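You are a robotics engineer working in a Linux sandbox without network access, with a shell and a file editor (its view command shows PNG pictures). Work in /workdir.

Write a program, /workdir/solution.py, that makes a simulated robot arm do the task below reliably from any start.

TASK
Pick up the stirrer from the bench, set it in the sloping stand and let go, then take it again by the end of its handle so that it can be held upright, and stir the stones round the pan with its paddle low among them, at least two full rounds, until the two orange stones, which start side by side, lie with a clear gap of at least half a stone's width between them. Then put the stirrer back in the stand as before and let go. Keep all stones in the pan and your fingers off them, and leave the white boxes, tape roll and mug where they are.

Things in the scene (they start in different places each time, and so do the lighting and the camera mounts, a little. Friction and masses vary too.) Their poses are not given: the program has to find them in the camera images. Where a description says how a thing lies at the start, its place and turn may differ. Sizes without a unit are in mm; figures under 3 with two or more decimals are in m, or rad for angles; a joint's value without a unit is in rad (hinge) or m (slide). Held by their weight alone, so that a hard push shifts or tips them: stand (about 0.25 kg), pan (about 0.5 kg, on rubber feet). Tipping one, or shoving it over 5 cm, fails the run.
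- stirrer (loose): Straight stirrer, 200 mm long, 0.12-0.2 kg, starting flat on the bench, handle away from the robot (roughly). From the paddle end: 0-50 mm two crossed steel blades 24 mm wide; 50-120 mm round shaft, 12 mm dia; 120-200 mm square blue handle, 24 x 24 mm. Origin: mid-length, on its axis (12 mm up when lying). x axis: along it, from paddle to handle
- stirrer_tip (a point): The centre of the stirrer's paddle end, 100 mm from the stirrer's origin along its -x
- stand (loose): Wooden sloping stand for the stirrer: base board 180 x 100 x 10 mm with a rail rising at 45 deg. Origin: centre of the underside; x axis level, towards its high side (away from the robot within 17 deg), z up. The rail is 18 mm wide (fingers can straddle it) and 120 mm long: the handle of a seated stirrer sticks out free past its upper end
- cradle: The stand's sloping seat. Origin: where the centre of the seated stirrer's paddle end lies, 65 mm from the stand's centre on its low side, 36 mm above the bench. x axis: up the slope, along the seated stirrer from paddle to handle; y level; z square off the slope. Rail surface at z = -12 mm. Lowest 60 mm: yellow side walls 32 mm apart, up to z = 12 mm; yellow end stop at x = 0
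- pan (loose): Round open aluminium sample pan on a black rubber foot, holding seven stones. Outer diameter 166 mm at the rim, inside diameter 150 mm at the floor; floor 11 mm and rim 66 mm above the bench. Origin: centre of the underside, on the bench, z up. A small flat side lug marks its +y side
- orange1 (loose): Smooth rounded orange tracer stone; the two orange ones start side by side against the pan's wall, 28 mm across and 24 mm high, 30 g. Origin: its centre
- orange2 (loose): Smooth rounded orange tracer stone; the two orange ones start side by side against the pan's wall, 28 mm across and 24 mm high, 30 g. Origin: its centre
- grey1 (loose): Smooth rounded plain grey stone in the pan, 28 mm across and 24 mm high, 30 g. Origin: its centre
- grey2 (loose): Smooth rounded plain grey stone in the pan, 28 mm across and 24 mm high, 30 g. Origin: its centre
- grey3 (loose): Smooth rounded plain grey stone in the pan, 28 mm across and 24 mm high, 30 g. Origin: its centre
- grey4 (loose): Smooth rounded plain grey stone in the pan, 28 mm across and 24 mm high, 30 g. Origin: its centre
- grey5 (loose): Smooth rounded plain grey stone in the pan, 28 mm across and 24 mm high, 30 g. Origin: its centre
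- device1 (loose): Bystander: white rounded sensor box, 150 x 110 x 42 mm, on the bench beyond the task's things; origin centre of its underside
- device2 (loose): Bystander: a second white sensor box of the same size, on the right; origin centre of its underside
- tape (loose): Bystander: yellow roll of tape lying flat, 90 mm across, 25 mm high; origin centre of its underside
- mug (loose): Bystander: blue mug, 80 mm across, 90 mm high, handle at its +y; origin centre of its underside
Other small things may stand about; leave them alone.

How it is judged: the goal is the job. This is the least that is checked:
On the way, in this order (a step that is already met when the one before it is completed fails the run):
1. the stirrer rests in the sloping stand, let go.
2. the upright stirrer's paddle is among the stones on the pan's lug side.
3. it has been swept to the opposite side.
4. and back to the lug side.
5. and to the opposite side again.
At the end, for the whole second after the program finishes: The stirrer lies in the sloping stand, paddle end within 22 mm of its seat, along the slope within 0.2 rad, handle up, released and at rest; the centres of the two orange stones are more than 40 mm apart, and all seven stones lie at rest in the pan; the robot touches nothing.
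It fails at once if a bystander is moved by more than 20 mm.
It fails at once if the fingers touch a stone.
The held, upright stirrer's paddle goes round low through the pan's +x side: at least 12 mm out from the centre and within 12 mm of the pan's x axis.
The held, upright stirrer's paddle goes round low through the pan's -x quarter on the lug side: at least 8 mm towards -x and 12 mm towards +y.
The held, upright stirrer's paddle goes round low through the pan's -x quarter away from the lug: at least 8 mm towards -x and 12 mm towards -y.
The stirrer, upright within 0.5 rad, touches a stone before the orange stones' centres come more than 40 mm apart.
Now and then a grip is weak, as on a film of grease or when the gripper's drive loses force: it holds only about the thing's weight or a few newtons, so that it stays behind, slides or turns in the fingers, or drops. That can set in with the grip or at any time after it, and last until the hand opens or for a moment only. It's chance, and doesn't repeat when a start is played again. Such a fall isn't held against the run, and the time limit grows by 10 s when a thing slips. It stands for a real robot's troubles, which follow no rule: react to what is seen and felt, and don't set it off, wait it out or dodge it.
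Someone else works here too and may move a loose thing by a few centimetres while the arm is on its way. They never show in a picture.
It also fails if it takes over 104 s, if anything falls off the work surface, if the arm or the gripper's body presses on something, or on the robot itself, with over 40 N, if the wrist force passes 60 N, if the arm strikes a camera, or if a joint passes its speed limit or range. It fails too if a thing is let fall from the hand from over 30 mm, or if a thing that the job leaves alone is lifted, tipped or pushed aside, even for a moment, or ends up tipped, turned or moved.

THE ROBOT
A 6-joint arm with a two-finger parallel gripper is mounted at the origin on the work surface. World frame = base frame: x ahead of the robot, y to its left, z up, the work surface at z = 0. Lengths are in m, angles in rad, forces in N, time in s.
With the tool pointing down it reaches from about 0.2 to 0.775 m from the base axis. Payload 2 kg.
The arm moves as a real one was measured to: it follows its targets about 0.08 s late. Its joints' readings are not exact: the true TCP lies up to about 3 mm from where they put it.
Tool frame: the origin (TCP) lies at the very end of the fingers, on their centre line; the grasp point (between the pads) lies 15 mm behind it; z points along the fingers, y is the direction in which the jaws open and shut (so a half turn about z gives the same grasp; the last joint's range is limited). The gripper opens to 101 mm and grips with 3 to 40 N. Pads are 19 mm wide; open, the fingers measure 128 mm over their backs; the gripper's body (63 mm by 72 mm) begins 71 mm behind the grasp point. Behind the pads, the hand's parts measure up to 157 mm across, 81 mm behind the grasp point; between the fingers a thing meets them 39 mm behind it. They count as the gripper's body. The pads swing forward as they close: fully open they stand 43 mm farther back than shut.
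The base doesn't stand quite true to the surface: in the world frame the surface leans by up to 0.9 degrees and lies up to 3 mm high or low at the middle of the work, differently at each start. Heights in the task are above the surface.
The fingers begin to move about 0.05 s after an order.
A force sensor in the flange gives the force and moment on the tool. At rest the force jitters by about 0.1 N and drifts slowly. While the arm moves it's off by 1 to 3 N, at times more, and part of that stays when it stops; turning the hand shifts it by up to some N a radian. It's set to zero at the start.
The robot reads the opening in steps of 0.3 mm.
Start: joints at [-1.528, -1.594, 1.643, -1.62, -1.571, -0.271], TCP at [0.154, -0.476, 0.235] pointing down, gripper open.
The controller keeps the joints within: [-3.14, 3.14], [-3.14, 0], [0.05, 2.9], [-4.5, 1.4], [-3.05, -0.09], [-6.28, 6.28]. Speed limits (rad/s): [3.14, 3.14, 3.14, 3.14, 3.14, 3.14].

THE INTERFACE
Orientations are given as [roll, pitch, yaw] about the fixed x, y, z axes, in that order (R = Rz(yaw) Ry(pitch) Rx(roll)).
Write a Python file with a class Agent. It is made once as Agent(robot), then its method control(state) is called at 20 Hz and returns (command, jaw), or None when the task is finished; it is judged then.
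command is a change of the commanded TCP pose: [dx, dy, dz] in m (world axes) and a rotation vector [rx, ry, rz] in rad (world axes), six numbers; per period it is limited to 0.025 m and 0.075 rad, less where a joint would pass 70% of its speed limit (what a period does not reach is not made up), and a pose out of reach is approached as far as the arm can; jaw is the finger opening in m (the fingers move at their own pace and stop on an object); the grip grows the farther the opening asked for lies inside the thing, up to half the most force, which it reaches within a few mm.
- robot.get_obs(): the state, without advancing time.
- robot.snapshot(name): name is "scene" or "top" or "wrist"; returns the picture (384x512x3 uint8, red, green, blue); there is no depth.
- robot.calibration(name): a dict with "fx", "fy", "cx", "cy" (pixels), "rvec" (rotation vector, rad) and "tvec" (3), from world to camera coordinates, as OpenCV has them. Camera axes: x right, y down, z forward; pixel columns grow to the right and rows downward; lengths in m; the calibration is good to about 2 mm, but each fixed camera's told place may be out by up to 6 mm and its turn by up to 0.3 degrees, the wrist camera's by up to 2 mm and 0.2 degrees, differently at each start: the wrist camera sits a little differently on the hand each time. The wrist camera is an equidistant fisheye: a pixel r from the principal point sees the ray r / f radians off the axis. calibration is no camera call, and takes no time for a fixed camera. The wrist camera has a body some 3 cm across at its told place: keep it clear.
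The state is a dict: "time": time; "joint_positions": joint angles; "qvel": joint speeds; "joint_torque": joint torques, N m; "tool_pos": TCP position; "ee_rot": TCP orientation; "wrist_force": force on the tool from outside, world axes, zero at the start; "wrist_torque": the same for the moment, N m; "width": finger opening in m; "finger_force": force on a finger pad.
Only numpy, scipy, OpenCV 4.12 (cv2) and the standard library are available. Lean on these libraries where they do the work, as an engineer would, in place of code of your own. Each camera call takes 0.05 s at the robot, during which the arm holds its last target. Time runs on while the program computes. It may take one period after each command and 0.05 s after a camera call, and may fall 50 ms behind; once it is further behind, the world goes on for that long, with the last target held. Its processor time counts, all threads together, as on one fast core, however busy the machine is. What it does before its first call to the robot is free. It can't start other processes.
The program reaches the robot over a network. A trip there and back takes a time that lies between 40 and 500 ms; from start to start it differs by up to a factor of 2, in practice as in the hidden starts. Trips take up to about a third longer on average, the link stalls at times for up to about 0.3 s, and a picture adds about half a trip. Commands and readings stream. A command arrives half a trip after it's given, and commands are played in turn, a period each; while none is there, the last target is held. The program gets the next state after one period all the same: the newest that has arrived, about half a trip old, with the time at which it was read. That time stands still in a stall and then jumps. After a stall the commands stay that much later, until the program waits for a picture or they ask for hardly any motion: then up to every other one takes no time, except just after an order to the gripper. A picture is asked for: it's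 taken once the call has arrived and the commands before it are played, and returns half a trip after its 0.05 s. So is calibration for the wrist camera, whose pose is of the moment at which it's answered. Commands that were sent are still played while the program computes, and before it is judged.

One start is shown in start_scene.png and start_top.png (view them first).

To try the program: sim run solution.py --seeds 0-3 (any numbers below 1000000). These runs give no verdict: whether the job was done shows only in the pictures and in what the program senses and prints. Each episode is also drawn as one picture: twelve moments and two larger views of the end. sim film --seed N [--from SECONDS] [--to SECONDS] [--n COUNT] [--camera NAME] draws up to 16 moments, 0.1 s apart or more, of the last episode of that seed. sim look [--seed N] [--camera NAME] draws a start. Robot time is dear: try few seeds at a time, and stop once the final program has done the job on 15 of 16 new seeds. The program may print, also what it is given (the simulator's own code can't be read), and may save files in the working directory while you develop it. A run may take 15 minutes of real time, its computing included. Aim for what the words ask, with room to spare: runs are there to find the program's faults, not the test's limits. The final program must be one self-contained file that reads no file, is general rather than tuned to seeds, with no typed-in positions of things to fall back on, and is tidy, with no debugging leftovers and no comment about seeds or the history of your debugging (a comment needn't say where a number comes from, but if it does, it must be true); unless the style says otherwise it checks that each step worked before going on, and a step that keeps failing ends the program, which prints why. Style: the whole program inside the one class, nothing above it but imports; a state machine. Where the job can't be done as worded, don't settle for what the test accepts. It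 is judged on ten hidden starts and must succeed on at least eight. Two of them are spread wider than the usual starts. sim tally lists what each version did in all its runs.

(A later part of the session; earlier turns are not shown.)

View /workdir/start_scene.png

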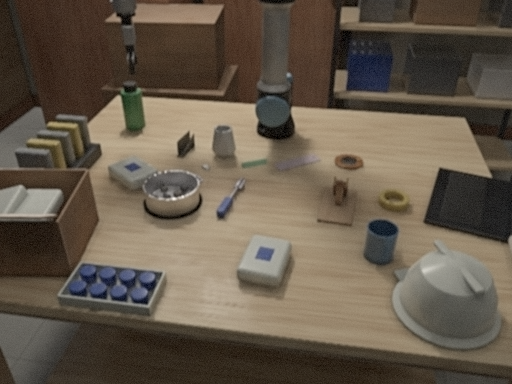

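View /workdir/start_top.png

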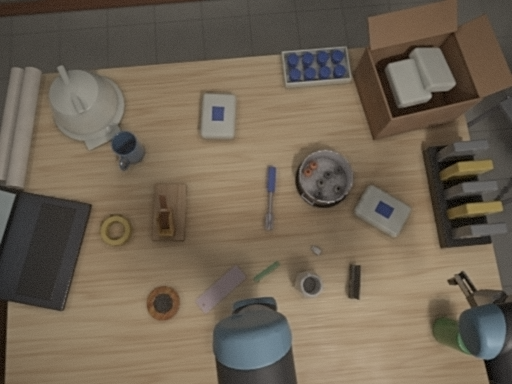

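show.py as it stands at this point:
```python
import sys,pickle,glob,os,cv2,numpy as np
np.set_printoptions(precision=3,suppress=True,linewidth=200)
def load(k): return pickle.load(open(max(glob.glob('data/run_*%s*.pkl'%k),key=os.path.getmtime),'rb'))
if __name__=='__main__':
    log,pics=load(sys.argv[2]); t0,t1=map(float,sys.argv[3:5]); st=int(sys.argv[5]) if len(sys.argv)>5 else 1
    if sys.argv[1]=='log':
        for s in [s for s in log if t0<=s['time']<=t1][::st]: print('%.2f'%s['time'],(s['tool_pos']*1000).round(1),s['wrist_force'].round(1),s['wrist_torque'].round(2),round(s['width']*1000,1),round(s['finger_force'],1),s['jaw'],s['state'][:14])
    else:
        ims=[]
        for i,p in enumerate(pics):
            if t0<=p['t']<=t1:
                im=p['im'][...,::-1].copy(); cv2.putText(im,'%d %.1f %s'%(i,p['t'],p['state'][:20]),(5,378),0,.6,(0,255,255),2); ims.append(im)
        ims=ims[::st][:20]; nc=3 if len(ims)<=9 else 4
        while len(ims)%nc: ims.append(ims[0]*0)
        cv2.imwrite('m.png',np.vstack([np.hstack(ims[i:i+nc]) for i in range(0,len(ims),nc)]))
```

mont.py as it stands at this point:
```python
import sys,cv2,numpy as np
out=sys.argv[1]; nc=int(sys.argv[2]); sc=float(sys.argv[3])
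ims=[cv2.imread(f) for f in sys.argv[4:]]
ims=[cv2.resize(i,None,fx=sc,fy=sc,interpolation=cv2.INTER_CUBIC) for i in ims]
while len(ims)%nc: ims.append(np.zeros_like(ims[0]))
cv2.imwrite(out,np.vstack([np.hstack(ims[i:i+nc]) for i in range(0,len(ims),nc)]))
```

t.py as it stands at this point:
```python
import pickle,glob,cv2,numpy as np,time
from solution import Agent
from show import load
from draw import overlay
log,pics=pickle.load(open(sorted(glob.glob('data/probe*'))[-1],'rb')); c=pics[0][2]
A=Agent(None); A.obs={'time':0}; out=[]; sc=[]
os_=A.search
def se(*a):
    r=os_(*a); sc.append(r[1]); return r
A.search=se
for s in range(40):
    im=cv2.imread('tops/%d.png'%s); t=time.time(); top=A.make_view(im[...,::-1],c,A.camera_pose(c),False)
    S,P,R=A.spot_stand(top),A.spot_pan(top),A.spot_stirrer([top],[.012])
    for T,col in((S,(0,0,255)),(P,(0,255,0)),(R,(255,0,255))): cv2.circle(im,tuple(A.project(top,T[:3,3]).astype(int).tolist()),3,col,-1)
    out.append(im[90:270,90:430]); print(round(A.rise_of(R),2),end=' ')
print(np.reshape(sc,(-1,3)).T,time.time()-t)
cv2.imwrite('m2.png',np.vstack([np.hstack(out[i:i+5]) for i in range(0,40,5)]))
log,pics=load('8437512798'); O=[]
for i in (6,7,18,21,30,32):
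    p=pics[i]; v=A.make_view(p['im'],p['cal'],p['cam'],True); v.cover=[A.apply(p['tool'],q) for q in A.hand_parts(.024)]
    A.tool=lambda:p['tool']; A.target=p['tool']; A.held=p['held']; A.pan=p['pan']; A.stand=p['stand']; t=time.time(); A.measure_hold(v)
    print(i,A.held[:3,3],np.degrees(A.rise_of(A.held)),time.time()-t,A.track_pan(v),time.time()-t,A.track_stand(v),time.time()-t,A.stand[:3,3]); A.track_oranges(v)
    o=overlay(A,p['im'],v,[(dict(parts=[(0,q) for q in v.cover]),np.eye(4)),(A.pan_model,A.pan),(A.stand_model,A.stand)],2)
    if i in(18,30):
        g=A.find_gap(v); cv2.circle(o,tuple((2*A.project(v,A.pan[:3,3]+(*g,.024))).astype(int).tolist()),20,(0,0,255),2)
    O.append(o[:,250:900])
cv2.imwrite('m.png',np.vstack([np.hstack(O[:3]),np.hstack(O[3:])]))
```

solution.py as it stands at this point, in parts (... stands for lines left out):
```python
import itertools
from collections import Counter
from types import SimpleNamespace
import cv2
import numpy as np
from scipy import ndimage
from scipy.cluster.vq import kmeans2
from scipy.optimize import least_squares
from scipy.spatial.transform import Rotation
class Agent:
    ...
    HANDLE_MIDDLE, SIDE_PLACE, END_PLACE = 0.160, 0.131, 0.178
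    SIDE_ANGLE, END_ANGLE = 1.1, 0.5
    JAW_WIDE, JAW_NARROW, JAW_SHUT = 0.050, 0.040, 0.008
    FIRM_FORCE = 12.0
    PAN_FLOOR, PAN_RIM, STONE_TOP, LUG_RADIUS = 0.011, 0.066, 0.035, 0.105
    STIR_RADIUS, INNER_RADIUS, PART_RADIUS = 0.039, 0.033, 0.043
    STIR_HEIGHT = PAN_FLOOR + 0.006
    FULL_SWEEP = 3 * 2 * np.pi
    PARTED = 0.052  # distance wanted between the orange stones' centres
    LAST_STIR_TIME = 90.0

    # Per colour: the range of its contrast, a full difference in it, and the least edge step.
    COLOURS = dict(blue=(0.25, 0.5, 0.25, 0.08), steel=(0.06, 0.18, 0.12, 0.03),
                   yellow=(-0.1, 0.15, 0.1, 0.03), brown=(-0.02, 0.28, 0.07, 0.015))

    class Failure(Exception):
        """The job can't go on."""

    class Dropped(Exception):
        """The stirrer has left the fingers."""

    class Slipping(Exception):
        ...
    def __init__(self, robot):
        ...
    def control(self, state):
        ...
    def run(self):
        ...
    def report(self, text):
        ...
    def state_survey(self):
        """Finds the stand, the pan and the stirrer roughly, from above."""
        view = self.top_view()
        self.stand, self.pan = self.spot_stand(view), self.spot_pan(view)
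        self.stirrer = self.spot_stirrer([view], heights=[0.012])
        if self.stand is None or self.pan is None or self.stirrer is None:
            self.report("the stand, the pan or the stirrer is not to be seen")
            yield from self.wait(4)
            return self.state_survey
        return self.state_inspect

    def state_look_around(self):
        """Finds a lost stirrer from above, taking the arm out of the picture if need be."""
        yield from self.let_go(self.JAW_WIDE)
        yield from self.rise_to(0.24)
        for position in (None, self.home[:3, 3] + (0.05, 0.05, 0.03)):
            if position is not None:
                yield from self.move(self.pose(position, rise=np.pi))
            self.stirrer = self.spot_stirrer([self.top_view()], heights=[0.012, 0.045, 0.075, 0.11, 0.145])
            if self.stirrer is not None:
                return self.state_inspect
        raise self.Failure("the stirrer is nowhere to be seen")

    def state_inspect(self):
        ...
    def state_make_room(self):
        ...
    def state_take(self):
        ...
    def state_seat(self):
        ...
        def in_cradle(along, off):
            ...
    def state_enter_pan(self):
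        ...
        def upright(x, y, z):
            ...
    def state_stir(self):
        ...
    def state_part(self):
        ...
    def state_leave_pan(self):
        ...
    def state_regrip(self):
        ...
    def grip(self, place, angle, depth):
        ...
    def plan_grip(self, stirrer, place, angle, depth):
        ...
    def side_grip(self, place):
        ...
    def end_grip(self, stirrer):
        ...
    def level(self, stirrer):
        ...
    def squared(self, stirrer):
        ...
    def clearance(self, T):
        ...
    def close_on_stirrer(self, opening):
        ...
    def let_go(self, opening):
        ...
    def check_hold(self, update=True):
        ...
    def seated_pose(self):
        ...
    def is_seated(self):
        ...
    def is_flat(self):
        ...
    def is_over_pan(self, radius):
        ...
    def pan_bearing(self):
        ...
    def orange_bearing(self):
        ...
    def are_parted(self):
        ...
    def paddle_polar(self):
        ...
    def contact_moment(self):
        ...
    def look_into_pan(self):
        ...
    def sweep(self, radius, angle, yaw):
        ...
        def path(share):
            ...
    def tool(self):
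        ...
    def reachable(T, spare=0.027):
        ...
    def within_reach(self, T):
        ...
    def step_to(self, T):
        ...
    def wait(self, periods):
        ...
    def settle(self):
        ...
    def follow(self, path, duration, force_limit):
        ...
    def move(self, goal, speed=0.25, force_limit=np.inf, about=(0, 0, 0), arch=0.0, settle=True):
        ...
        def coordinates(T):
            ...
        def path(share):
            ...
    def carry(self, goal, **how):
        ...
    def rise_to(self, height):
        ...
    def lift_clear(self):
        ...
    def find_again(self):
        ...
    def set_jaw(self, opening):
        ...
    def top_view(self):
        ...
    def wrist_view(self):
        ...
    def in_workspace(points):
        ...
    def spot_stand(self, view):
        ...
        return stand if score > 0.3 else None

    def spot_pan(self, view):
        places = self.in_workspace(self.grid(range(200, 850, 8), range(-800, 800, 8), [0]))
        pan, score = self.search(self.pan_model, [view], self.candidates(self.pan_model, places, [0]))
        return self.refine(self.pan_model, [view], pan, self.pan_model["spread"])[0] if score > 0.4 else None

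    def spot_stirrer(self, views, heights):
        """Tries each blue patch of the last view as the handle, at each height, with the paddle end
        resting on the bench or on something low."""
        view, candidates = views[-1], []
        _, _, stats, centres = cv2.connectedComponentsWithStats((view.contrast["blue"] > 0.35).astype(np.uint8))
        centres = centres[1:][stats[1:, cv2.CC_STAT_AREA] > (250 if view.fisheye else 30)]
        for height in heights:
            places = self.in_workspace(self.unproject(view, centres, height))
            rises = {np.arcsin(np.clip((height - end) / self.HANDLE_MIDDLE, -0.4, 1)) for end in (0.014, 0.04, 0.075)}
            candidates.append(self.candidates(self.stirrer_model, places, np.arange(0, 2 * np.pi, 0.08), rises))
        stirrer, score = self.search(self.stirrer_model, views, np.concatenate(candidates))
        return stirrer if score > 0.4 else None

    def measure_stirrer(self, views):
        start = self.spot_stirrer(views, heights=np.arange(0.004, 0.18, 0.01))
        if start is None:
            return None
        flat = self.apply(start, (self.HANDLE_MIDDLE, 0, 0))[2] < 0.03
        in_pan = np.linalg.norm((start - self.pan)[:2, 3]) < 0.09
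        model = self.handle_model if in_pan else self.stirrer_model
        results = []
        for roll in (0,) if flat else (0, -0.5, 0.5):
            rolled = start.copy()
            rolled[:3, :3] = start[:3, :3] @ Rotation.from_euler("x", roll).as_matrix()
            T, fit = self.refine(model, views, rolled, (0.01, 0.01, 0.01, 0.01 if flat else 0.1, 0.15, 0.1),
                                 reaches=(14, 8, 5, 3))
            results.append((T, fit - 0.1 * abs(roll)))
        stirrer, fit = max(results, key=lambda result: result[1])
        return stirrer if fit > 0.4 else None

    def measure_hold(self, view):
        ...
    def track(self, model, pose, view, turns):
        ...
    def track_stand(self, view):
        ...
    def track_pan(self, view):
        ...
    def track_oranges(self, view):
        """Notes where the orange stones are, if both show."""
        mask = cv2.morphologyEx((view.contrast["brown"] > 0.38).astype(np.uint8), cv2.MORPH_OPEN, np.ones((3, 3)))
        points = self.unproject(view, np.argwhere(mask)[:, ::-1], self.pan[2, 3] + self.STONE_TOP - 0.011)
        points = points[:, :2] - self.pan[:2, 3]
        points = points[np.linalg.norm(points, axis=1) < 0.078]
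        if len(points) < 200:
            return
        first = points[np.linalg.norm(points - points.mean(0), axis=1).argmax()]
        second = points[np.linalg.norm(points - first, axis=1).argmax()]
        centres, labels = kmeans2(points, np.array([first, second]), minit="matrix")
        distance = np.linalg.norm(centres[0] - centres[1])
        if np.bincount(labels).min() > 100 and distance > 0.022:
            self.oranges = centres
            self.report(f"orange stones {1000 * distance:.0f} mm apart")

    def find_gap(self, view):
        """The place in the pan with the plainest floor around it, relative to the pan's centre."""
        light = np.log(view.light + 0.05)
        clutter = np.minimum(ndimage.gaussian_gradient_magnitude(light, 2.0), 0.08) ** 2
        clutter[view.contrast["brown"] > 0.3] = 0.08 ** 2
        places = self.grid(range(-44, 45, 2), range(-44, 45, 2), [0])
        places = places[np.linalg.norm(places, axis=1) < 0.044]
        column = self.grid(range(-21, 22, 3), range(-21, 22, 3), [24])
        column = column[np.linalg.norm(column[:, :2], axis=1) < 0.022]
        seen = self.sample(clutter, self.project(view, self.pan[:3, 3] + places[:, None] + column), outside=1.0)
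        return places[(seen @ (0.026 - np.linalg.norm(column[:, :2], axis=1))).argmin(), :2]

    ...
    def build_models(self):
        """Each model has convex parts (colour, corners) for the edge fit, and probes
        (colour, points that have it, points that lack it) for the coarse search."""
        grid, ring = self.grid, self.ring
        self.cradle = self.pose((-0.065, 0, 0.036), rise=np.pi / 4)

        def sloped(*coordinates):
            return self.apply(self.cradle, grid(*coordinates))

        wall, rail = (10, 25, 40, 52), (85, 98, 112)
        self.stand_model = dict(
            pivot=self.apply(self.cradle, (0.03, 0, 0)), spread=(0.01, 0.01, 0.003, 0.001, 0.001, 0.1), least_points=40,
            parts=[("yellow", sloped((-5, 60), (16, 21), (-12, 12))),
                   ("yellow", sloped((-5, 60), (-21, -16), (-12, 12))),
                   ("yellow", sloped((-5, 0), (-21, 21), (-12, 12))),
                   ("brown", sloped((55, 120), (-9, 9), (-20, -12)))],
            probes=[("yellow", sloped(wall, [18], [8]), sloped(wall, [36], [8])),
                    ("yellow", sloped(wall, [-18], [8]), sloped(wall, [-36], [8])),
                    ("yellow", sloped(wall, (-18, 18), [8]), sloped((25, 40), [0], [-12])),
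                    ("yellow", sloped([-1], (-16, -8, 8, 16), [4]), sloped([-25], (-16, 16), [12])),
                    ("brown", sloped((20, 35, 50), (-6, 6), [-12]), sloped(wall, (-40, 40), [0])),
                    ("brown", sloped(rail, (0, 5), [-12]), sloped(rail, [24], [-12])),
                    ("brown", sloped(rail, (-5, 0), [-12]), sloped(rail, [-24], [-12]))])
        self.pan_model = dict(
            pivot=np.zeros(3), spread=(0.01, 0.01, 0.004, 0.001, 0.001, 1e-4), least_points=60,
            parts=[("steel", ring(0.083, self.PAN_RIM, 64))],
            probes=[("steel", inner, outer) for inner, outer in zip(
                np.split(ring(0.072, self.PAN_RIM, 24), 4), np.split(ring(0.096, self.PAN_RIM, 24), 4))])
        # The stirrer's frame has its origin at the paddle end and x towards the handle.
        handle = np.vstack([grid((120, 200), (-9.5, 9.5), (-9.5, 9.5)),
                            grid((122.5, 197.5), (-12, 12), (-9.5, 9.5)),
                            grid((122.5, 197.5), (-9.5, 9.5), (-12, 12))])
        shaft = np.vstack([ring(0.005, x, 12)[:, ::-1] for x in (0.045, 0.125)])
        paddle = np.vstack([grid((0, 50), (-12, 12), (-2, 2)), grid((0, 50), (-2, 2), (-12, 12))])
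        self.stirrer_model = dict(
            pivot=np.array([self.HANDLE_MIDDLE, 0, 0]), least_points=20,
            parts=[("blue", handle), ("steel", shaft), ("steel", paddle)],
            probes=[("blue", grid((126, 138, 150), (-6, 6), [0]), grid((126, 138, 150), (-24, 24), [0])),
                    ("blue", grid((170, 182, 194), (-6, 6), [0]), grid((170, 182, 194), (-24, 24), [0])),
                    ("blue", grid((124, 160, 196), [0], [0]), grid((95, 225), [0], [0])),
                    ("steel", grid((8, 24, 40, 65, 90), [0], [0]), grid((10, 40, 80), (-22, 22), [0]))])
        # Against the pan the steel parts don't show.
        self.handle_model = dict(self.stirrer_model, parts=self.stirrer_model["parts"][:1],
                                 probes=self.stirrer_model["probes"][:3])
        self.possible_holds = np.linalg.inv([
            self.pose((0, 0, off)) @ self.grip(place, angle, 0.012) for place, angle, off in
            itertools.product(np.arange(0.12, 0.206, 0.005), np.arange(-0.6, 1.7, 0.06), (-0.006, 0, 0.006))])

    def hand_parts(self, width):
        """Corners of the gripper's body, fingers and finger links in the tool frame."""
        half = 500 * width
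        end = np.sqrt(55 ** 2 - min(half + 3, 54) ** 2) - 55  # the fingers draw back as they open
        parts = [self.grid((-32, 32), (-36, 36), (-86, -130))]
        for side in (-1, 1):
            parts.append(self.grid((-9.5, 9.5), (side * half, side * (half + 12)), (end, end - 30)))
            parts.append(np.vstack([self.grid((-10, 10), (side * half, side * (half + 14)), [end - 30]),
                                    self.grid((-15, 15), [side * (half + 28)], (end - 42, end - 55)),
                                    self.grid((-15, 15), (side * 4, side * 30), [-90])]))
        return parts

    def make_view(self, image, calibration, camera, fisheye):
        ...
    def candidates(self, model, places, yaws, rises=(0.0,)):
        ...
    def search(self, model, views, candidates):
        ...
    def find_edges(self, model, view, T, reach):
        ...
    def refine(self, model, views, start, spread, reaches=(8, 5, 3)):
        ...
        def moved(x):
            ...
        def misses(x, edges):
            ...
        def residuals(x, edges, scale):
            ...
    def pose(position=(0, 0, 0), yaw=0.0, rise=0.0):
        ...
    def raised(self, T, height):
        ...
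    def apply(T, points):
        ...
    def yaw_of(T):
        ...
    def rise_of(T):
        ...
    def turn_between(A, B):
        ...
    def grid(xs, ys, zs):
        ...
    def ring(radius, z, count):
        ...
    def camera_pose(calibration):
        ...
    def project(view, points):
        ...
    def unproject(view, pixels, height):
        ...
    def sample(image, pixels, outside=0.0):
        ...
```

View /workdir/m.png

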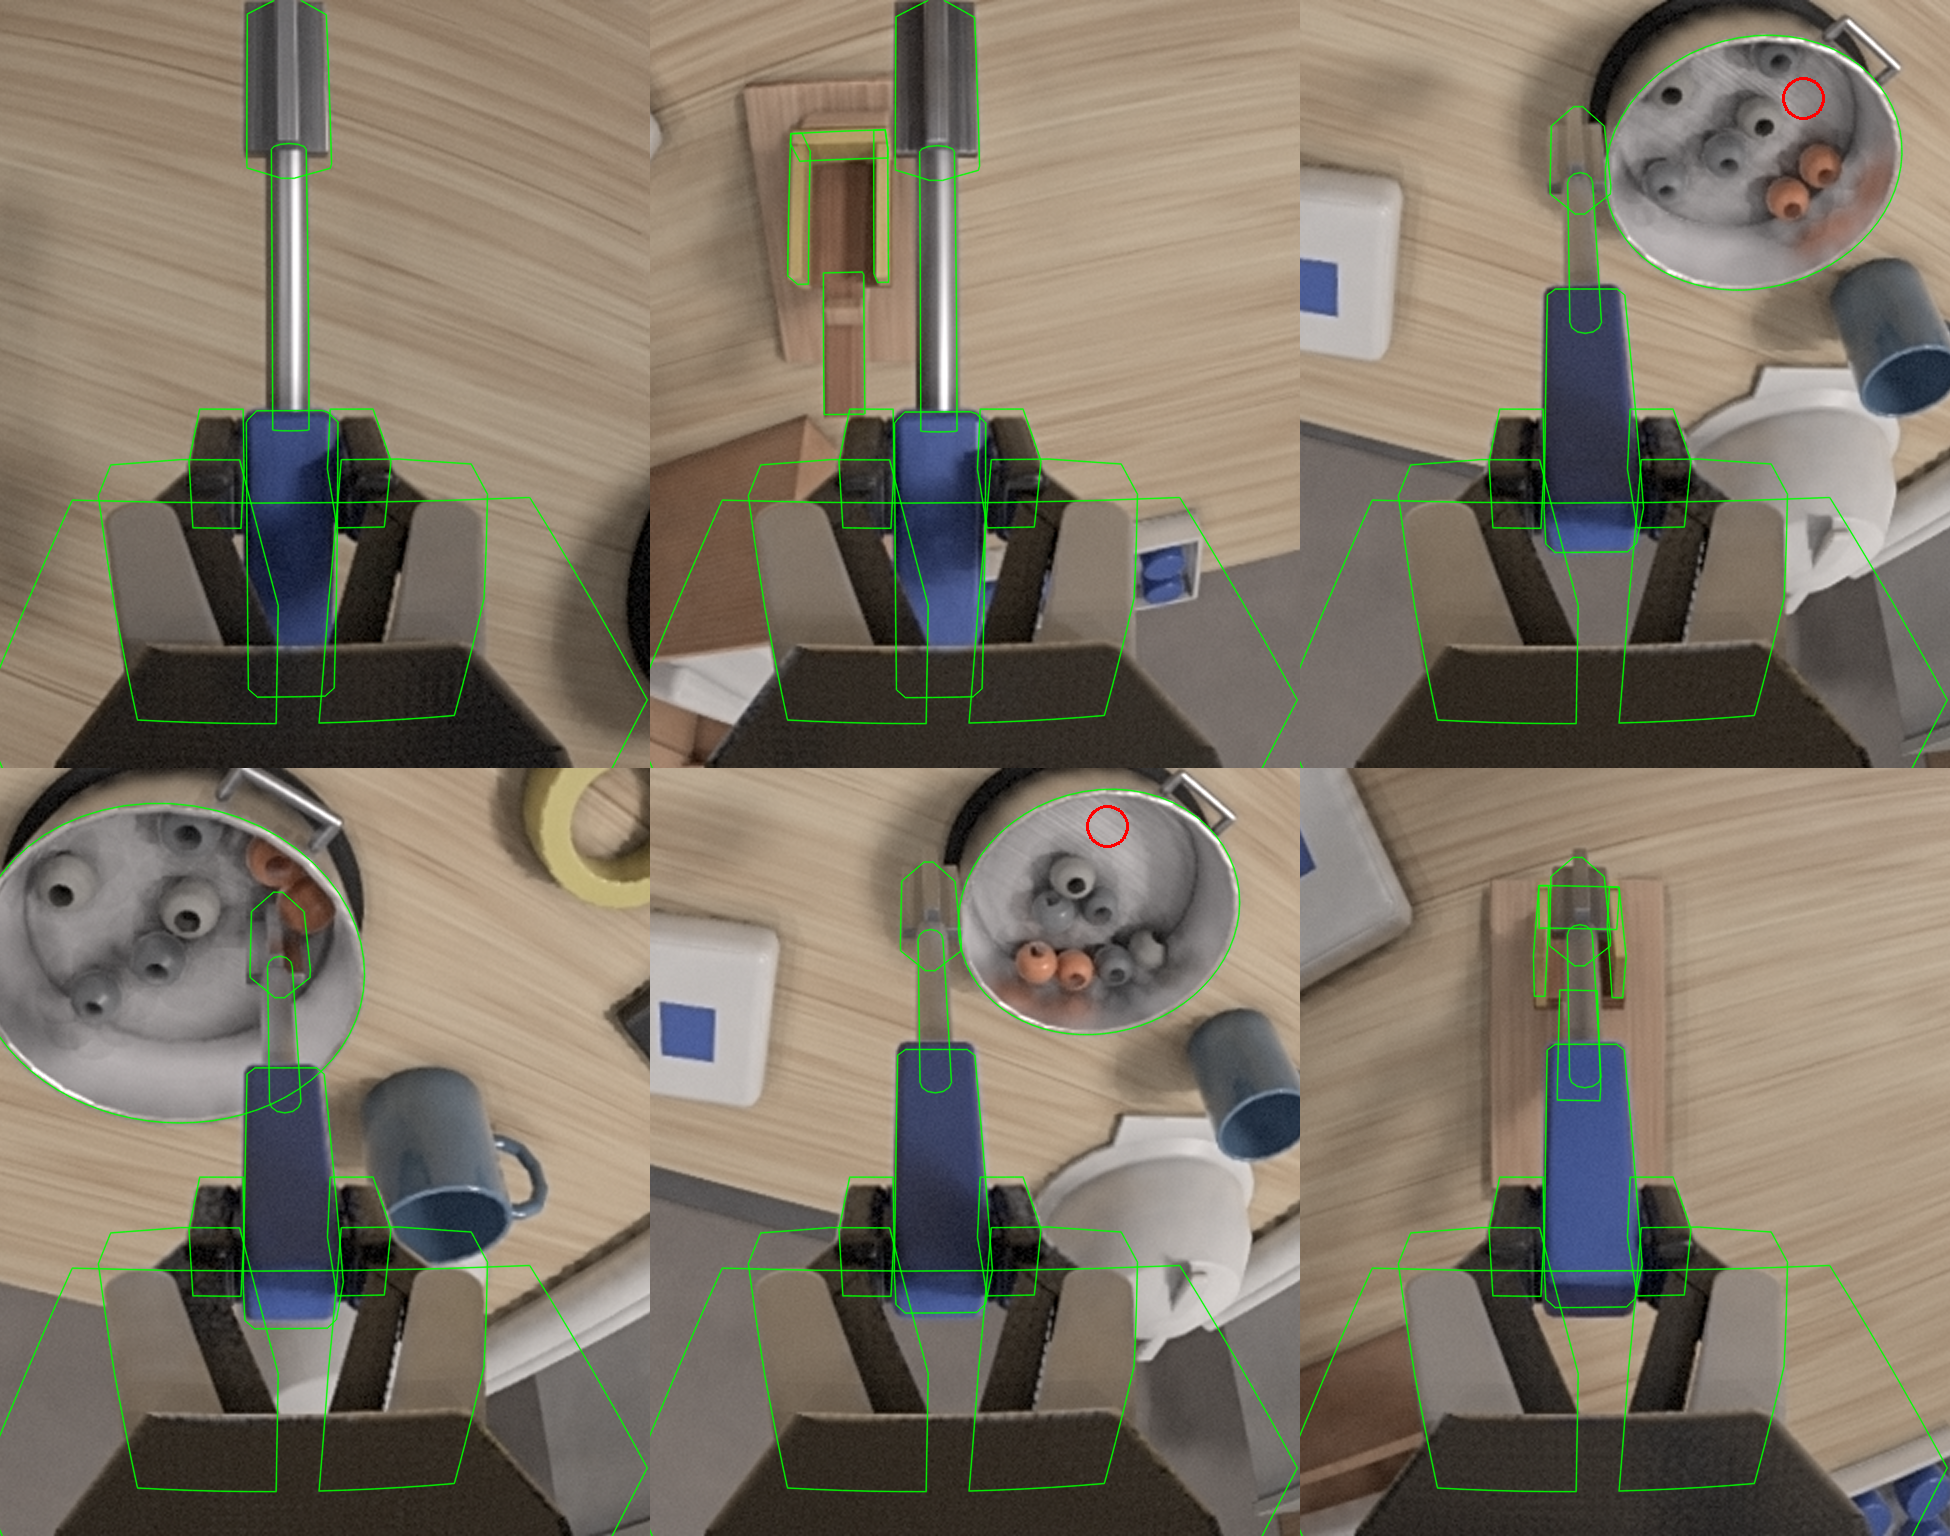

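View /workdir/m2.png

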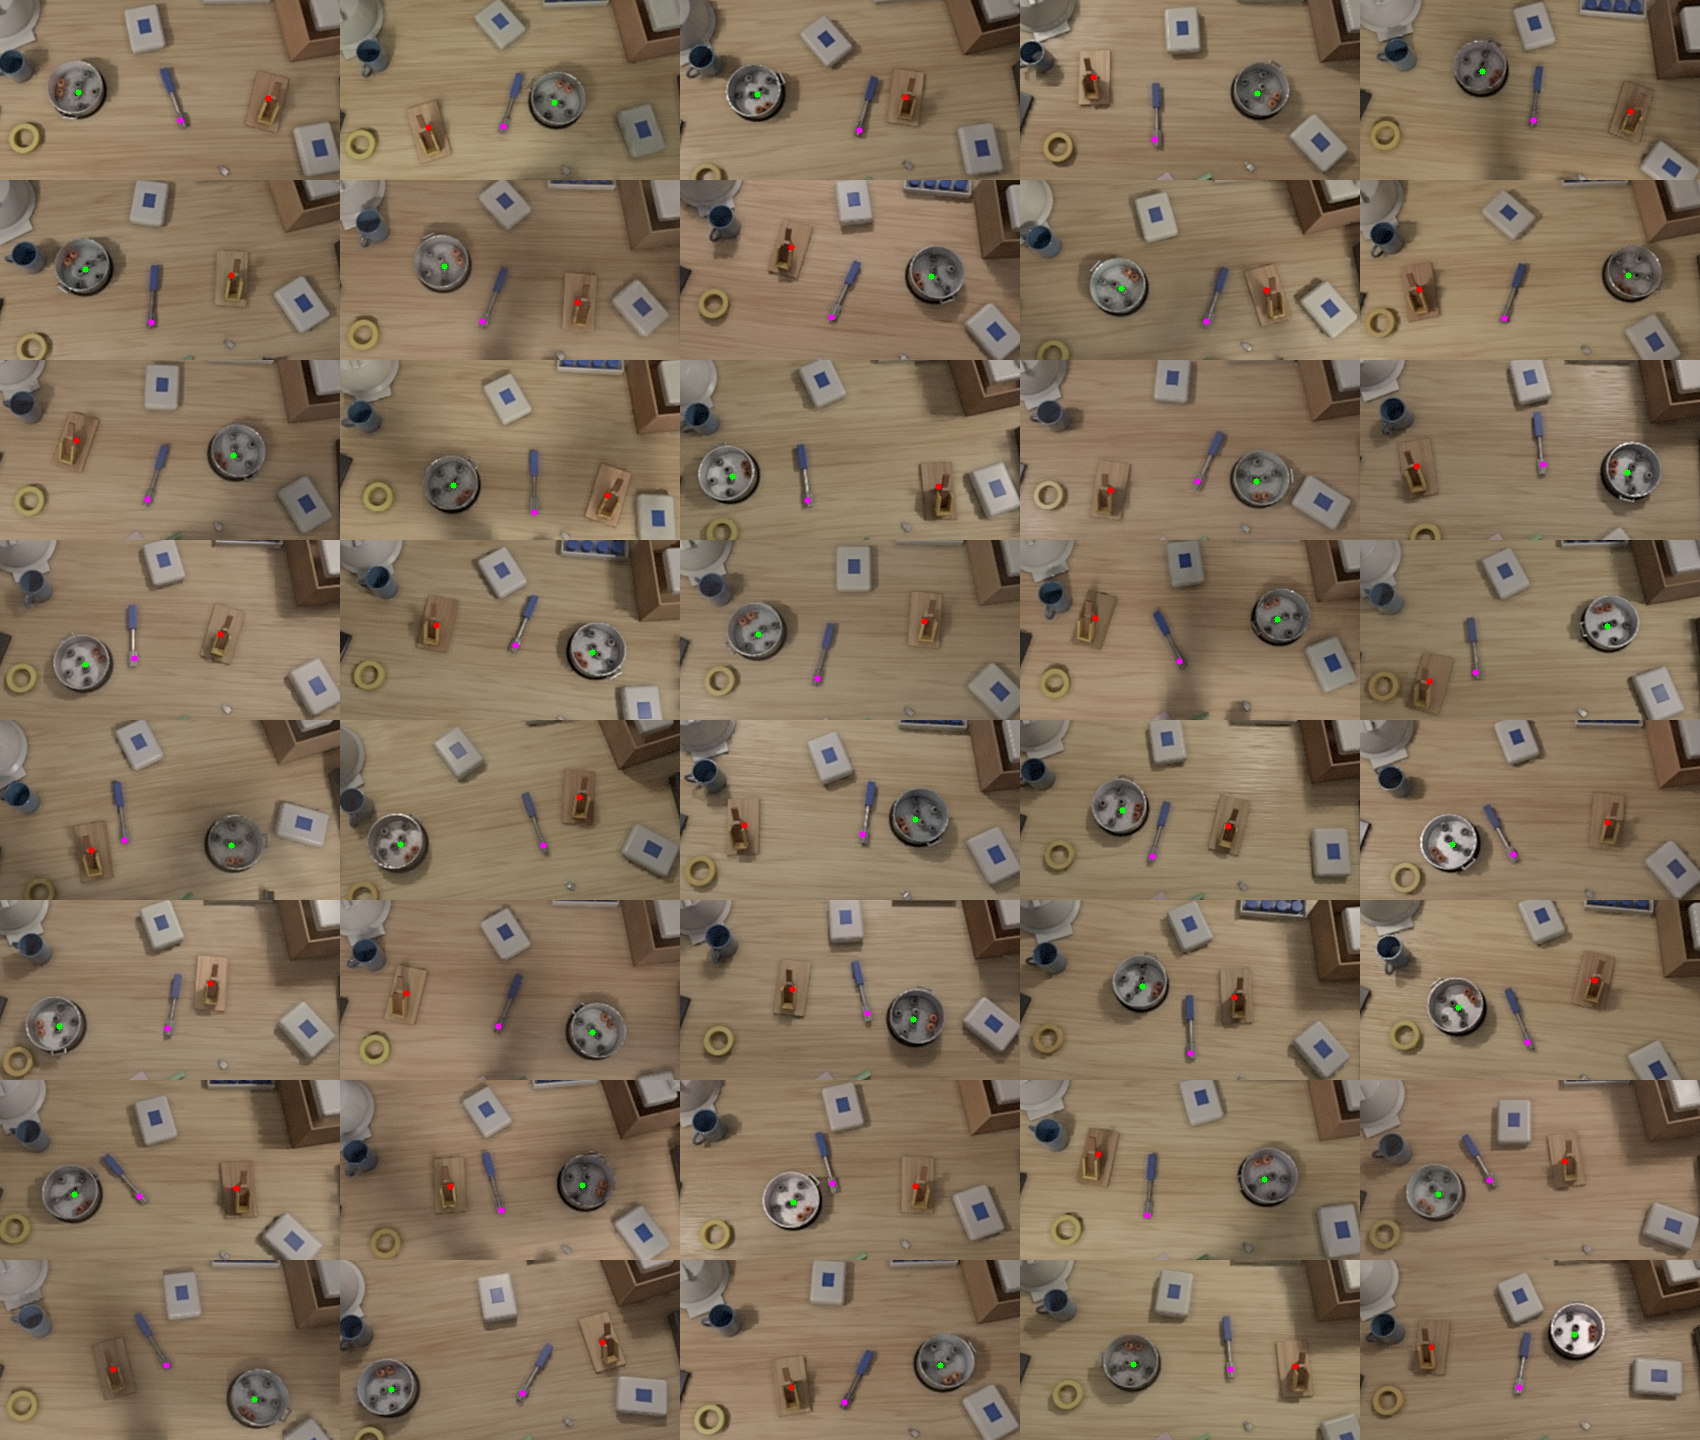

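```bash
cd /workdir; cat > ed.py <<'E'
def edit(*pairs,f='solution.py'):
    s=open(f).read()
    for a,b in zip(pairs[::2],pairs[1::2]):
        assert s.count(a)==1,(s.count(a),a)
        s=s.replace(a,b)
    open(f,'w').write(s)
E
python3 - <<'E'
from ed import edit
edit('parts = [self.grid((-32, 32), (-36, 36), (-86, -130))]','parts = [np.vstack([self.grid((-10, 10), (-36, 36), [-90]), self.grid((-32, 32), (-36, 36), (-116, -140))])]',
'self.grid((-15, 15), [side * (half + 28)], (end - 42, end - 55))','self.grid((-10, 10), [side * (half + 28)], (end - 44, end - 55))',
'self.grid((-15, 15), (side * 4, side * 30), [-90])','self.grid((-10, 10), (side * 6, side * 30), [-90])',
'''        paddle = np.vstack([grid((0, 50), (-12, 12), (-2, 2)), grid((0, 50), (-2, 2), (-12, 12))])
''','',
'''parts=[("blue", handle), ("steel", shaft), ("steel", paddle)],''','''parts=[("blue", handle), ("steel", shaft),
                   ("steel", grid((0, 50), (-12, 12), (-3, 3))), ("steel", grid((0, 50), (-3, 3), (-12, 12)))],''',
'grid((8, 24, 40, 65, 90), [0], [0])','grid((4, 20, 40, 65, 90), [0], [0])',
'self.spot_stirrer([view], heights=[0.012])','self.spot_stirrer([view], heights=[0.012], supports=[0.012])',
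'''self.spot_stirrer([self.top_view()], heights=[0.012, 0.045, 0.075, 0.11, 0.145])''','''self.spot_stirrer([self.top_view()], np.arange(0.015, 0.16, 0.03), supports=[0.018])''',
'def spot_stirrer(self, views, heights):','def spot_stirrer(self, views, heights, supports):',
'''resting on the bench or on something low."""''','''at each of the heights in supports."""''',
'''rises = {np.arcsin(np.clip((height - end) / self.HANDLE_MIDDLE, -0.4, 1)) for end in (0.014, 0.04, 0.075)}''','''rises = np.arcsin(np.minimum(np.subtract(height, supports) / self.HANDLE_MIDDLE, 1))''',
'heights=np.arange(0.004, 0.18, 0.01))','np.arange(0.004, 0.18, 0.01), supports=[0.014, 0.04, 0.075])',
)
from show import *
from solution import Agent
A=Agent(None)
for k,ids in(('8437512798',(18,21,25,30)),('7431738627',(6,))):
  log,pics=load(k)
  for i in ids:
    p=pics[i]; v=A.make_view(p['im'],p['cal'],p['cam'],True); b=v.contrast['brown'][:290]; print(i,[(t,int((b>t).sum())) for t in (.1,.15,.2,.25,.3,.35,.4)])
    cv2.imwrite('data/o%d.png'%i,cv2.applyColorMap(np.clip(b/.5*255,0,255).astype(np.uint8),cv2.COLORMAP_TURBO))
E
python3 mont.py m.png 3 1.2 data/o{18,21,25,30,6}.png
```

View /workdir/m.png

```text
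18 [(0.1, 1092), (0.15, 625), (0.2, 460), (0.25, 152), (0.3, 20), (0.35, 1), (0.4, 0)]
21 [(0.1, 1142), (0.15, 974), (0.2, 760), (0.25, 531), (0.3, 148), (0.35, 38), (0.4, 2)]
25 [(0.1, 505), (0.15, 361), (0.2, 195), (0.25, 93), (0.3, 0), (0.35, 0), (0.4, 0)]
30 [(0.1, 1073), (0.15, 661), (0.2, 415), (0.25, 153), (0.3, 47), (0.35, 15), (0.4, 0)]
6 [(0.1, 1778), (0.15, 1052), (0.2, 877), (0.25, 639), (0.3, 228), (0.35, 29), (0.4, 0)]
```

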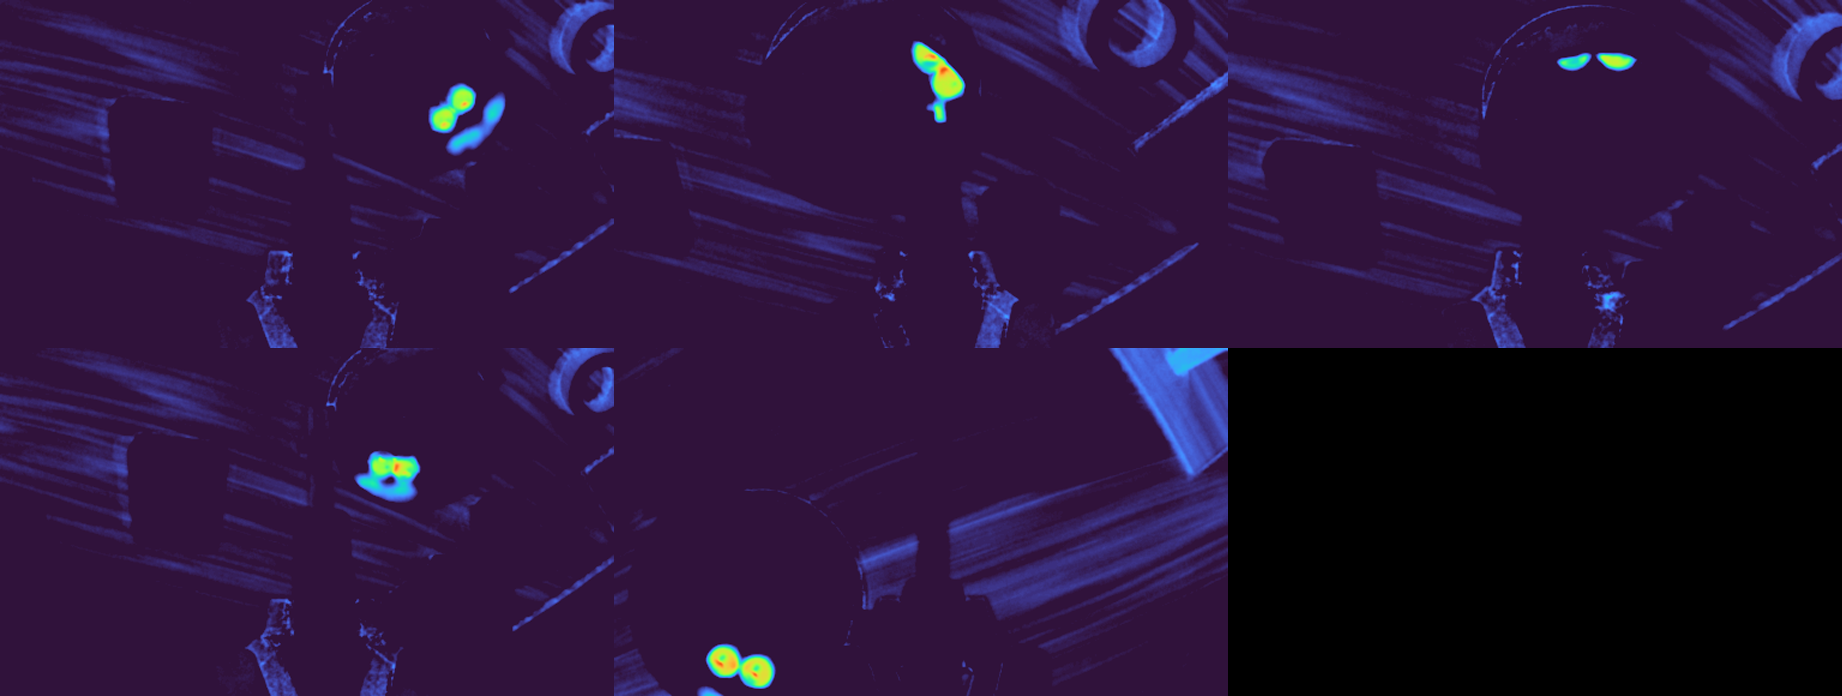

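```bash
cd /workdir; python3 - <<'E'
from ed import edit
edit('''        """Notes where the orange stones are, if both show."""
        mask = cv2.morphologyEx((view.contrast["brown"] > 0.38).astype(np.uint8), cv2.MORPH_OPEN, np.ones((3, 3)))
        points = self.unproject(view, np.argwhere(mask)[:, ::-1], self.pan[2, 3] + self.STONE_TOP - 0.011)
        points = points[:, :2] - self.pan[:2, 3]
        points = points[np.linalg.norm(points, axis=1) < 0.078]
        if len(points) < 200:''','''        """Notes where the orange stones are, if both show; not their reflections in wall and paddle."""
        mask = (view.contrast["brown"] > self.ORANGE).astype(np.uint8)
        for part in view.cover:
            cv2.fillConvexPoly(mask, cv2.convexHull(self.project(view, part).round().astype(np.int32)), 0)
        pixels = np.argwhere(cv2.morphologyEx(mask, cv2.MORPH_OPEN, np.ones((3, 3))))[:, ::-1]
        points, at_rim = (self.unproject(view, pixels, self.pan[2, 3] + height)[:, :2] - self.pan[:2, 3]
                          for height in (self.STONE_TOP - 0.011, self.PAN_RIM))
        points = points[(np.linalg.norm(points, axis=1) < 0.077) & (np.linalg.norm(at_rim, axis=1) < 0.083)]
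        if len(points) < 150:''',
'np.bincount(labels).min() > 100','np.bincount(labels).min() > 70',
'clutter[view.contrast["brown"] > 0.3]','clutter[view.contrast["brown"] > self.ORANGE]',
'''brown=(-0.02, 0.28, 0.07, 0.015))
''','''brown=(-0.02, 0.28, 0.07, 0.015))
    ORANGE = 0.13  # in the pan, only an orange stone has this much of the brown contrast
''')
E
cat >> harness.part <<'E'
    def _pr(s,n,T,*x):
        if T is None: print('        ',n,None); return
        print('        ',n,(T[:3,3]*1000).round(1).tolist(),'yaw %.1f rise %.1f'%(np.degrees(s.yaw_of(T)),np.degrees(s.rise_of(T))),*x)
    def refine(s,*a,**k):
        r=super().refine(*a,**k); s._f=getattr(s,'_f',[])[-2:]+[round(float(r[1]),2)]; return r
    def measure_hold(s,v):
        r=super().measure_hold(v); s._pr('held',s.held,s._f[-2:],(s.apply(np.linalg.inv(s.held),(0,0,-.012))*1000).round(1).tolist(),round(s.obs['finger_force'],1)); return r
    def track(s,m,*a):
        r=super().track(m,*a); s._pr('pan' if m is s.pan_model else 'stand',r,s._f[-2:]); return r
    def measure_stirrer(s,v):
        r=super().measure_stirrer(v); s._pr('stirrer',r,s._f)
        if r is not None: s._pr(' in cradle',np.linalg.inv(s.stand@s.cradle)@r,'roll %.2f'%r[2,1])
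        return r
E
cat > go.sh <<'E'
cat solution.py harness.part $2 > dev.py; sim run dev.py --seeds $1
E
bash go.sh 1-2
```

```text
seed 1: ran (68.47 s, 3.08 s of it while the program computed)
  peaks (forces smoothed over 0.04 s; joint_speed as a share of its limit): {'wrist_N': 6.23, 'joint_speed': 0.64}
  printed:
    data/run_9141762659.pkl
      0.0 s  survey
      0.0 s  inspect
             stirrer [442.7, -7.1, 12.9] yaw -19.9 rise 0.6 [0.89, 0.84, 0.84]
              in cradle [-60.1, -213.8, 27.5] yaw -34.2 rise -35.2 roll -0.04
             pan [537.2, -186.6, -1.1] yaw -0.0 rise 0.0 [0.24, 0.97]
             stand None
      5.1 s  make_room
     10.9 s  inspect
             stirrer [454.2, 23.5, 12.9] yaw -20.2 rise -0.7 [0.35, 0.28, 0.8]
              in cradle [-43.4, -191.3, 10.7] yaw -36.1 rise -35.5 roll -0.00
             pan [537.3, -187.0, -1.3] yaw -0.0 rise 0.0 [0.95, 0.95]
             stand None
     13.7 s  take
             held [116.9, -1.6, 53.9] yaw 0.0 rise 206.9 [0.78, 0.3] [134.1, 1.7, 5.8] 18.1
     17.2 s  seat
             held [115.3, -0.7, 54.8] yaw 0.1 rise 207.4 [0.69, 0.42] [133.1, 0.9, 6.3] 18.1
             stand [459.5, 222.3, 2.3] yaw 15.0 rise 0.0 [0.45, 0.91]
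             held [115.3, -1.0, 55.6] yaw 0.1 rise 207.6 [0.73, 0.38] [133.5, 1.2, 6.5] 18.1
             stand [459.3, 221.9, 2.9] yaw 14.9 rise 0.0 [0.8, 0.35]
     23.6 s  inspect
             stirrer [394.7, 204.6, 40.5] yaw 10.4 rise 40.1 [0.87, 0.74, 0.51]
              in cradle [-0.3, -0.1, 2.2] yaw 0.6 rise -5.1 roll -0.09
             pan [524.0, -137.7, -0.7] yaw -0.0 rise 0.0 [0.0, 0.52]
     25.9 s  the stirrer lies in the stand
     25.9 s  take
             held [91.4, -0.8, 138.1] yaw 0.0 rise 238.8 [0.69, 0.66] [175.7, 0.8, -0.3] 19.9
     29.9 s  enter_pan
             held [91.2, -0.4, 137.6] yaw 0.0 rise 238.5 [0.42, 0.51] [175.2, 0.4, 0.5] 20.1
             pan [538.1, -186.8, -1.5] yaw -0.0 rise 0.0 [0.42, 1.0]
     32.9 s  orange stones 30 mm apart
             held [88.9, -0.9, 139.3] yaw 0.0 rise 239.3 [0.98, 0.52] [175.5, 1.0, 0.9] 20.1
             pan [538.0, -185.5, -1.7] yaw -0.0 rise 0.0 [1.0, 1.0]
     36.5 s  stir
             held [89.0, -0.5, 139.3] yaw 0.0 rise 239.3 [0.78, 0.35] [175.5, 0.6, 0.8] 20.1
             pan [538.1, -185.5, -1.7] yaw -0.0 rise 0.0 [0.98, 0.99]
     36.7 s  orange stones 30 mm apart
     38.3 s  stir
             held [89.4, -0.6, 139.4] yaw 0.0 rise 239.0 [0.85, 0.29] [175.9, 0.7, 1.3] 20.2
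             pan [539.4, -185.5, -2.0] yaw -0.0 rise 0.0 [0.96, 0.98]
     39.8 s  stir
             held [89.8, -0.4, 139.2] yaw 0.0 rise 238.7 [0.84, 0.27] [175.9, 0.5, 1.7] 20.1
             pan [539.1, -185.0, -1.9] yaw -0.0 rise 0.0 [0.97, 0.96]
     40.8 s  part
             held [90.5, -0.8, 139.0] yaw 0.0 rise 238.3 [0.89, 0.5] [176.0, 0.9, 2.2] 20.1
             pan [537.7, -185.5, -1.6] yaw -0.0 rise 0.0 [0.98, 0.98]
     41.2 s  orange stones 41 mm apart
     43.8 s  stir
             held [93.6, -1.0, 136.9] yaw 0.0 rise 236.9 [1.0, 0.48] [175.9, 1.1, 2.8] 18.9
             pan [539.5, -183.9, -2.0] yaw -0.0 rise 0.0 [0.99, 0.99]
     44.0 s  orange stones 77 mm apart
     45.6 s  stir
             held [96.2, -1.1, 135.9] yaw 0.0 rise 235.9 [0.96, 0.45] [176.4, 1.3, 3.3] 19.0
             pan [539.5, -185.7, -2.1] yaw -0.0 rise 0.0 [0.94, 0.94]
     46.0 s  orange stones 67 mm apart
     47.5 s  stir
             held [98.2, -1.3, 134.9] yaw 0.0 rise 235.0 [1.0, 0.53] [176.6, 1.4, 3.7] 19.0
             pan [538.9, -184.9, -1.9] yaw -0.0 rise 0.0 [0.99, 0.99]
     47.8 s  orange stones 56 mm apart
     49.4 s  stir
             held [101.4, -1.3, 133.1] yaw 0.0 rise 233.7 [1.0, 0.33] [177.0, 1.4, 4.2] 18.9
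             pan [538.6, -185.7, -2.0] yaw -0.0 rise 0.0 [0.94, 0.95]
     51.2 s  stir
             held [103.8, -1.1, 131.5] yaw 0.0 rise 232.6 [1.0, 0.38] [177.0, 1.2, 4.7] 19.0
             pan [540.0, -185.1, -2.3] yaw -0.0 rise 0.0 [0.96, 0.97]
     51.5 s  orange stones 51 mm apart
     53.3 s  part
             held [105.7, -1.1, 129.4] yaw 0.0 rise 231.6 [1.0, 0.33] [176.5, 1.3, 5.1] 19.0
             pan [539.7, -184.1, -2.3] yaw -0.0 rise 0.0 [0.98, 0.98]
     53.6 s  orange stones 46 mm apart
     56.2 s  stir
             held [108.0, -1.5, 127.4] yaw 0.0 rise 230.6 [0.51, 0.0] [176.3, 1.6, 5.1] 19.0
             pan [538.8, -182.4, -1.2] yaw -0.0 rise 0.0 [0.99, 0.97]
     56.5 s  orange stones 80 mm apart
     56.5 s  leave_pan
             held [107.8, -1.3, 128.4] yaw 0.0 rise 230.8 [0.55, 0.49] [176.9, 1.4, 5.0] 19.0
             pan [537.0, -185.8, -1.2] yaw -0.0 rise 0.0 [1.0, 1.0]
     59.0 s  3.1 rounds stirred
     59.0 s  seat
             held [107.9, -0.8, 129.2] yaw 0.0 rise 231.0 [0.66, 0.63] [177.6, 1.0, 5.2] 18.9
             stand [459.3, 221.6, 3.3] yaw 14.3 rise 0.0 [0.82, 0.83]
             held [107.8, -1.2, 129.4] yaw 0.0 rise 231.1 [0.7, 0.64] [177.7, 1.4, 5.0] 18.9
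             stand [460.8, 221.9, 3.7] yaw 14.5 rise 0.0 [0.92, 0.37]
     64.8 s  inspect
             stirrer [395.2, 203.7, 40.3] yaw 14.9 rise 39.4 [0.74, 0.68, 0.66]
              in cradle [-0.7, -1.2, 1.7] yaw -0.2 rise -5.6 roll 0.01
             pan [523.5, -137.8, -0.4] yaw -0.0 rise 0.0 [0.0, 0.52]
     66.8 s  the stirrer lies in the stand
     66.8 s  done
seed 2: ran (63.6 s, 3.23 s of it while the program computed)
  peaks (forces smoothed over 0.04 s; joint_speed as a share of its limit): {'wrist_N': 4.2, 'joint_speed': 0.62}; upsets: ['stirrer was moved 19 mm at 3.4 s']
  printed:
    data/run_9141764049.pkl
      0.0 s  survey
      0.0 s  inspect
             stirrer [442.6, -61.9, 7.9] yaw -22.4 rise 3.3 [0.83, 0.68, 0.67]
              in cradle [-73.2, 126.5, 33.5] yaw -4.2 rise -41.5 roll 0.01
             pan None
             stand [535.5, -223.5, -0.7] yaw -14.7 rise 0.0 [0.74, 0.45]
      5.1 s  take
             held [116.8, 1.0, 53.7] yaw 0.0 rise 206.9 [0.69, 0.27] [133.9, -1.0, 5.7] 18.2
      8.8 s  seat
             held [116.6, 1.1, 52.4] yaw 0.0 rise 206.5 [0.67, 0.22] [133.0, -1.0, 5.6] 18.2
             stand [534.1, -221.5, -0.6] yaw -15.1 rise 0.0 [0.77, 0.77]
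             held [116.6, 0.2, 52.5] yaw 0.0 rise 206.5 [0.7, 0.2] [133.2, -0.1, 5.7] 18.1
             stand [535.0, -222.2, -0.6] yaw -14.6 rise 0.0 [0.71, 0.14]
     14.9 s  inspect
             stirrer [474.7, -207.0, 30.9] yaw -16.3 rise 42.6 [0.48, 0.44, 0.46]
              in cradle [-0.3, -0.7, -4.5] yaw 0.1 rise -2.4 roll -0.03
             pan None
     17.3 s  the stirrer lies in the stand
     17.3 s  take
             held [88.1, 0.3, 140.3] yaw 0.0 rise 240.3 [0.65, 0.5] [175.9, -0.3, -0.9] 21.4
     21.5 s  enter_pan
             held [90.9, 0.4, 137.1] yaw 0.0 rise 238.7 [0.39, 0.43] [174.7, -0.4, -0.2] 21.4
             pan [591.9, 254.4, 2.5] yaw 0.0 rise 0.0 [0.99, 0.99]
             held [92.8, 0.6, 136.0] yaw 0.0 rise 237.9 [0.75, 0.3] [174.7, -0.6, 0.1] 21.4
             pan [591.6, 252.6, 1.8] yaw 0.0 rise 0.0 [1.0, 1.0]
     28.2 s  stir
             held [94.2, 0.7, 135.5] yaw 0.0 rise 237.4 [0.81, 0.4] [175.0, -0.7, 0.2] 21.4
             pan [592.3, 252.9, 1.7] yaw 0.0 rise 0.0 [0.94, 0.95]
     30.0 s  stir
             held [94.5, 0.9, 135.1] yaw 0.0 rise 237.2 [0.67, 0.44] [174.9, -0.9, 0.4] 21.4
             pan [591.8, 252.0, 2.7] yaw 0.0 rise 0.0 [0.98, 0.98]
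     30.3 s  orange stones 25 mm apart
     30.9 s  part
             held [95.0, 1.0, 134.8] yaw 0.0 rise 236.9 [0.67, 0.45] [174.9, -1.0, 0.6] 21.4
             pan [591.8, 252.2, 2.8] yaw 0.0 rise 0.0 [0.99, 0.99]
     31.2 s  orange stones 25 mm apart
     33.7 s  stir
             held [89.8, 1.5, 138.6] yaw 0.0 rise 239.1 [0.63, 0.62] [175.3, -1.4, 0.3] 21.4
             pan [590.3, 253.7, 3.0] yaw 0.0 rise 0.0 [0.99, 0.99]
     34.1 s  orange stones 61 mm apart
     35.7 s  stir
             held [91.9, 1.2, 137.0] yaw 0.0 rise 238.1 [0.71, 0.46] [175.0, -1.2, 0.7] 21.4
             pan [591.9, 252.8, 2.4] yaw 0.0 rise 0.0 [0.98, 0.98]
     37.7 s  stir
             held [90.6, 0.9, 137.8] yaw 0.0 rise 238.6 [0.65, 0.41] [175.1, -0.9, 0.9] 21.4
             pan [592.0, 251.9, 2.3] yaw 0.0 rise 0.0 [0.99, 0.99]
     38.0 s  orange stones 54 mm apart
     39.5 s  stir
             held [91.2, 1.1, 137.5] yaw 0.0 rise 238.3 [0.71, 0.49] [175.1, -1.1, 1.2] 21.4
             pan [591.7, 252.4, 3.6] yaw 0.0 rise 0.0 [0.98, 0.94]
     41.4 s  stir
             held [93.1, 1.2, 136.4] yaw 0.0 rise 237.5 [0.67, 0.5] [175.2, -1.2, 1.2] 21.4
             pan [591.4, 251.9, 2.3] yaw 0.0 rise 0.0 [0.98, 0.4]
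     43.3 s  stir
             held [93.6, 1.3, 136.1] yaw 0.0 rise 237.2 [0.67, 0.42] [175.2, -1.3, 1.4] 21.4
             pan [591.8, 252.3, 2.9] yaw -0.0 rise 0.0 [0.99, 0.85]
     45.2 s  stir
             held [94.5, 1.2, 135.6] yaw 0.0 rise 236.8 [0.69, 0.46] [175.3, -1.2, 1.7] 21.5
             pan [591.8, 252.9, 2.8] yaw -0.0 rise 0.0 [0.99, 0.99]
     47.0 s  stir
             held [93.2, 1.2, 136.7] yaw 0.0 rise 237.4 [0.67, 0.47] [175.5, -1.2, 1.6] 21.4
             pan [592.1, 251.8, 1.9] yaw -0.0 rise 0.0 [0.97, 0.98]
     47.3 s  orange stones 51 mm apart
     49.0 s  part
             held [94.8, 1.1, 135.6] yaw 0.0 rise 236.6 [0.98, 0.45] [175.4, -1.0, 2.0] 21.4
             pan [592.1, 249.9, 2.7] yaw -0.0 rise 0.0 [0.98, 0.98]
     49.3 s  orange stones 53 mm apart
     51.9 s  stir
             held [94.6, 1.1, 135.8] yaw 0.0 rise 236.6 [0.73, 0.48] [175.5, -1.1, 2.3] 21.4
             pan [591.6, 252.2, 3.6] yaw -0.0 rise 0.0 [0.96, 0.96]
     52.2 s  orange stones 82 mm apart
     52.2 s  leave_pan
             held [95.2, 1.0, 135.5] yaw 0.0 rise 236.3 [0.41, 0.29] [175.5, -0.9, 2.7] 21.4
             pan [591.2, 254.0, 3.2] yaw -0.0 rise 0.0 [1.0, 1.0]
     53.9 s  3.7 rounds stirred
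     53.9 s  seat
             held [94.8, 0.8, 137.9] yaw 0.0 rise 236.6 [0.5, 0.41] [177.4, -0.8, 3.2] 21.4
             stand [534.9, -222.8, -2.1] yaw -14.7 rise 0.0 [0.82, 0.82]
             held [94.7, 0.7, 138.3] yaw 0.0 rise 236.7 [0.55, 0.46] [177.6, -0.7, 3.4] 21.4
             stand [536.5, -222.8, -1.9] yaw -14.6 rise 0.0 [0.84, 0.43]
     59.8 s  inspect
             stirrer [470.6, -205.5, 35.1] yaw -15.2 rise 39.3 [0.49, 0.46, 0.49]
              in cradle [-0.6, 0.3, 1.9] yaw -0.2 rise -5.7 roll -0.01
             pan None
     62.0 s  the stirrer lies in the stand
     62.0 s  done
seed 1 drawn, picture: /workdir/pics/film_5_1.png
seed 2 drawn, picture: /workdir/pics/film_5_2.png
2 run
```

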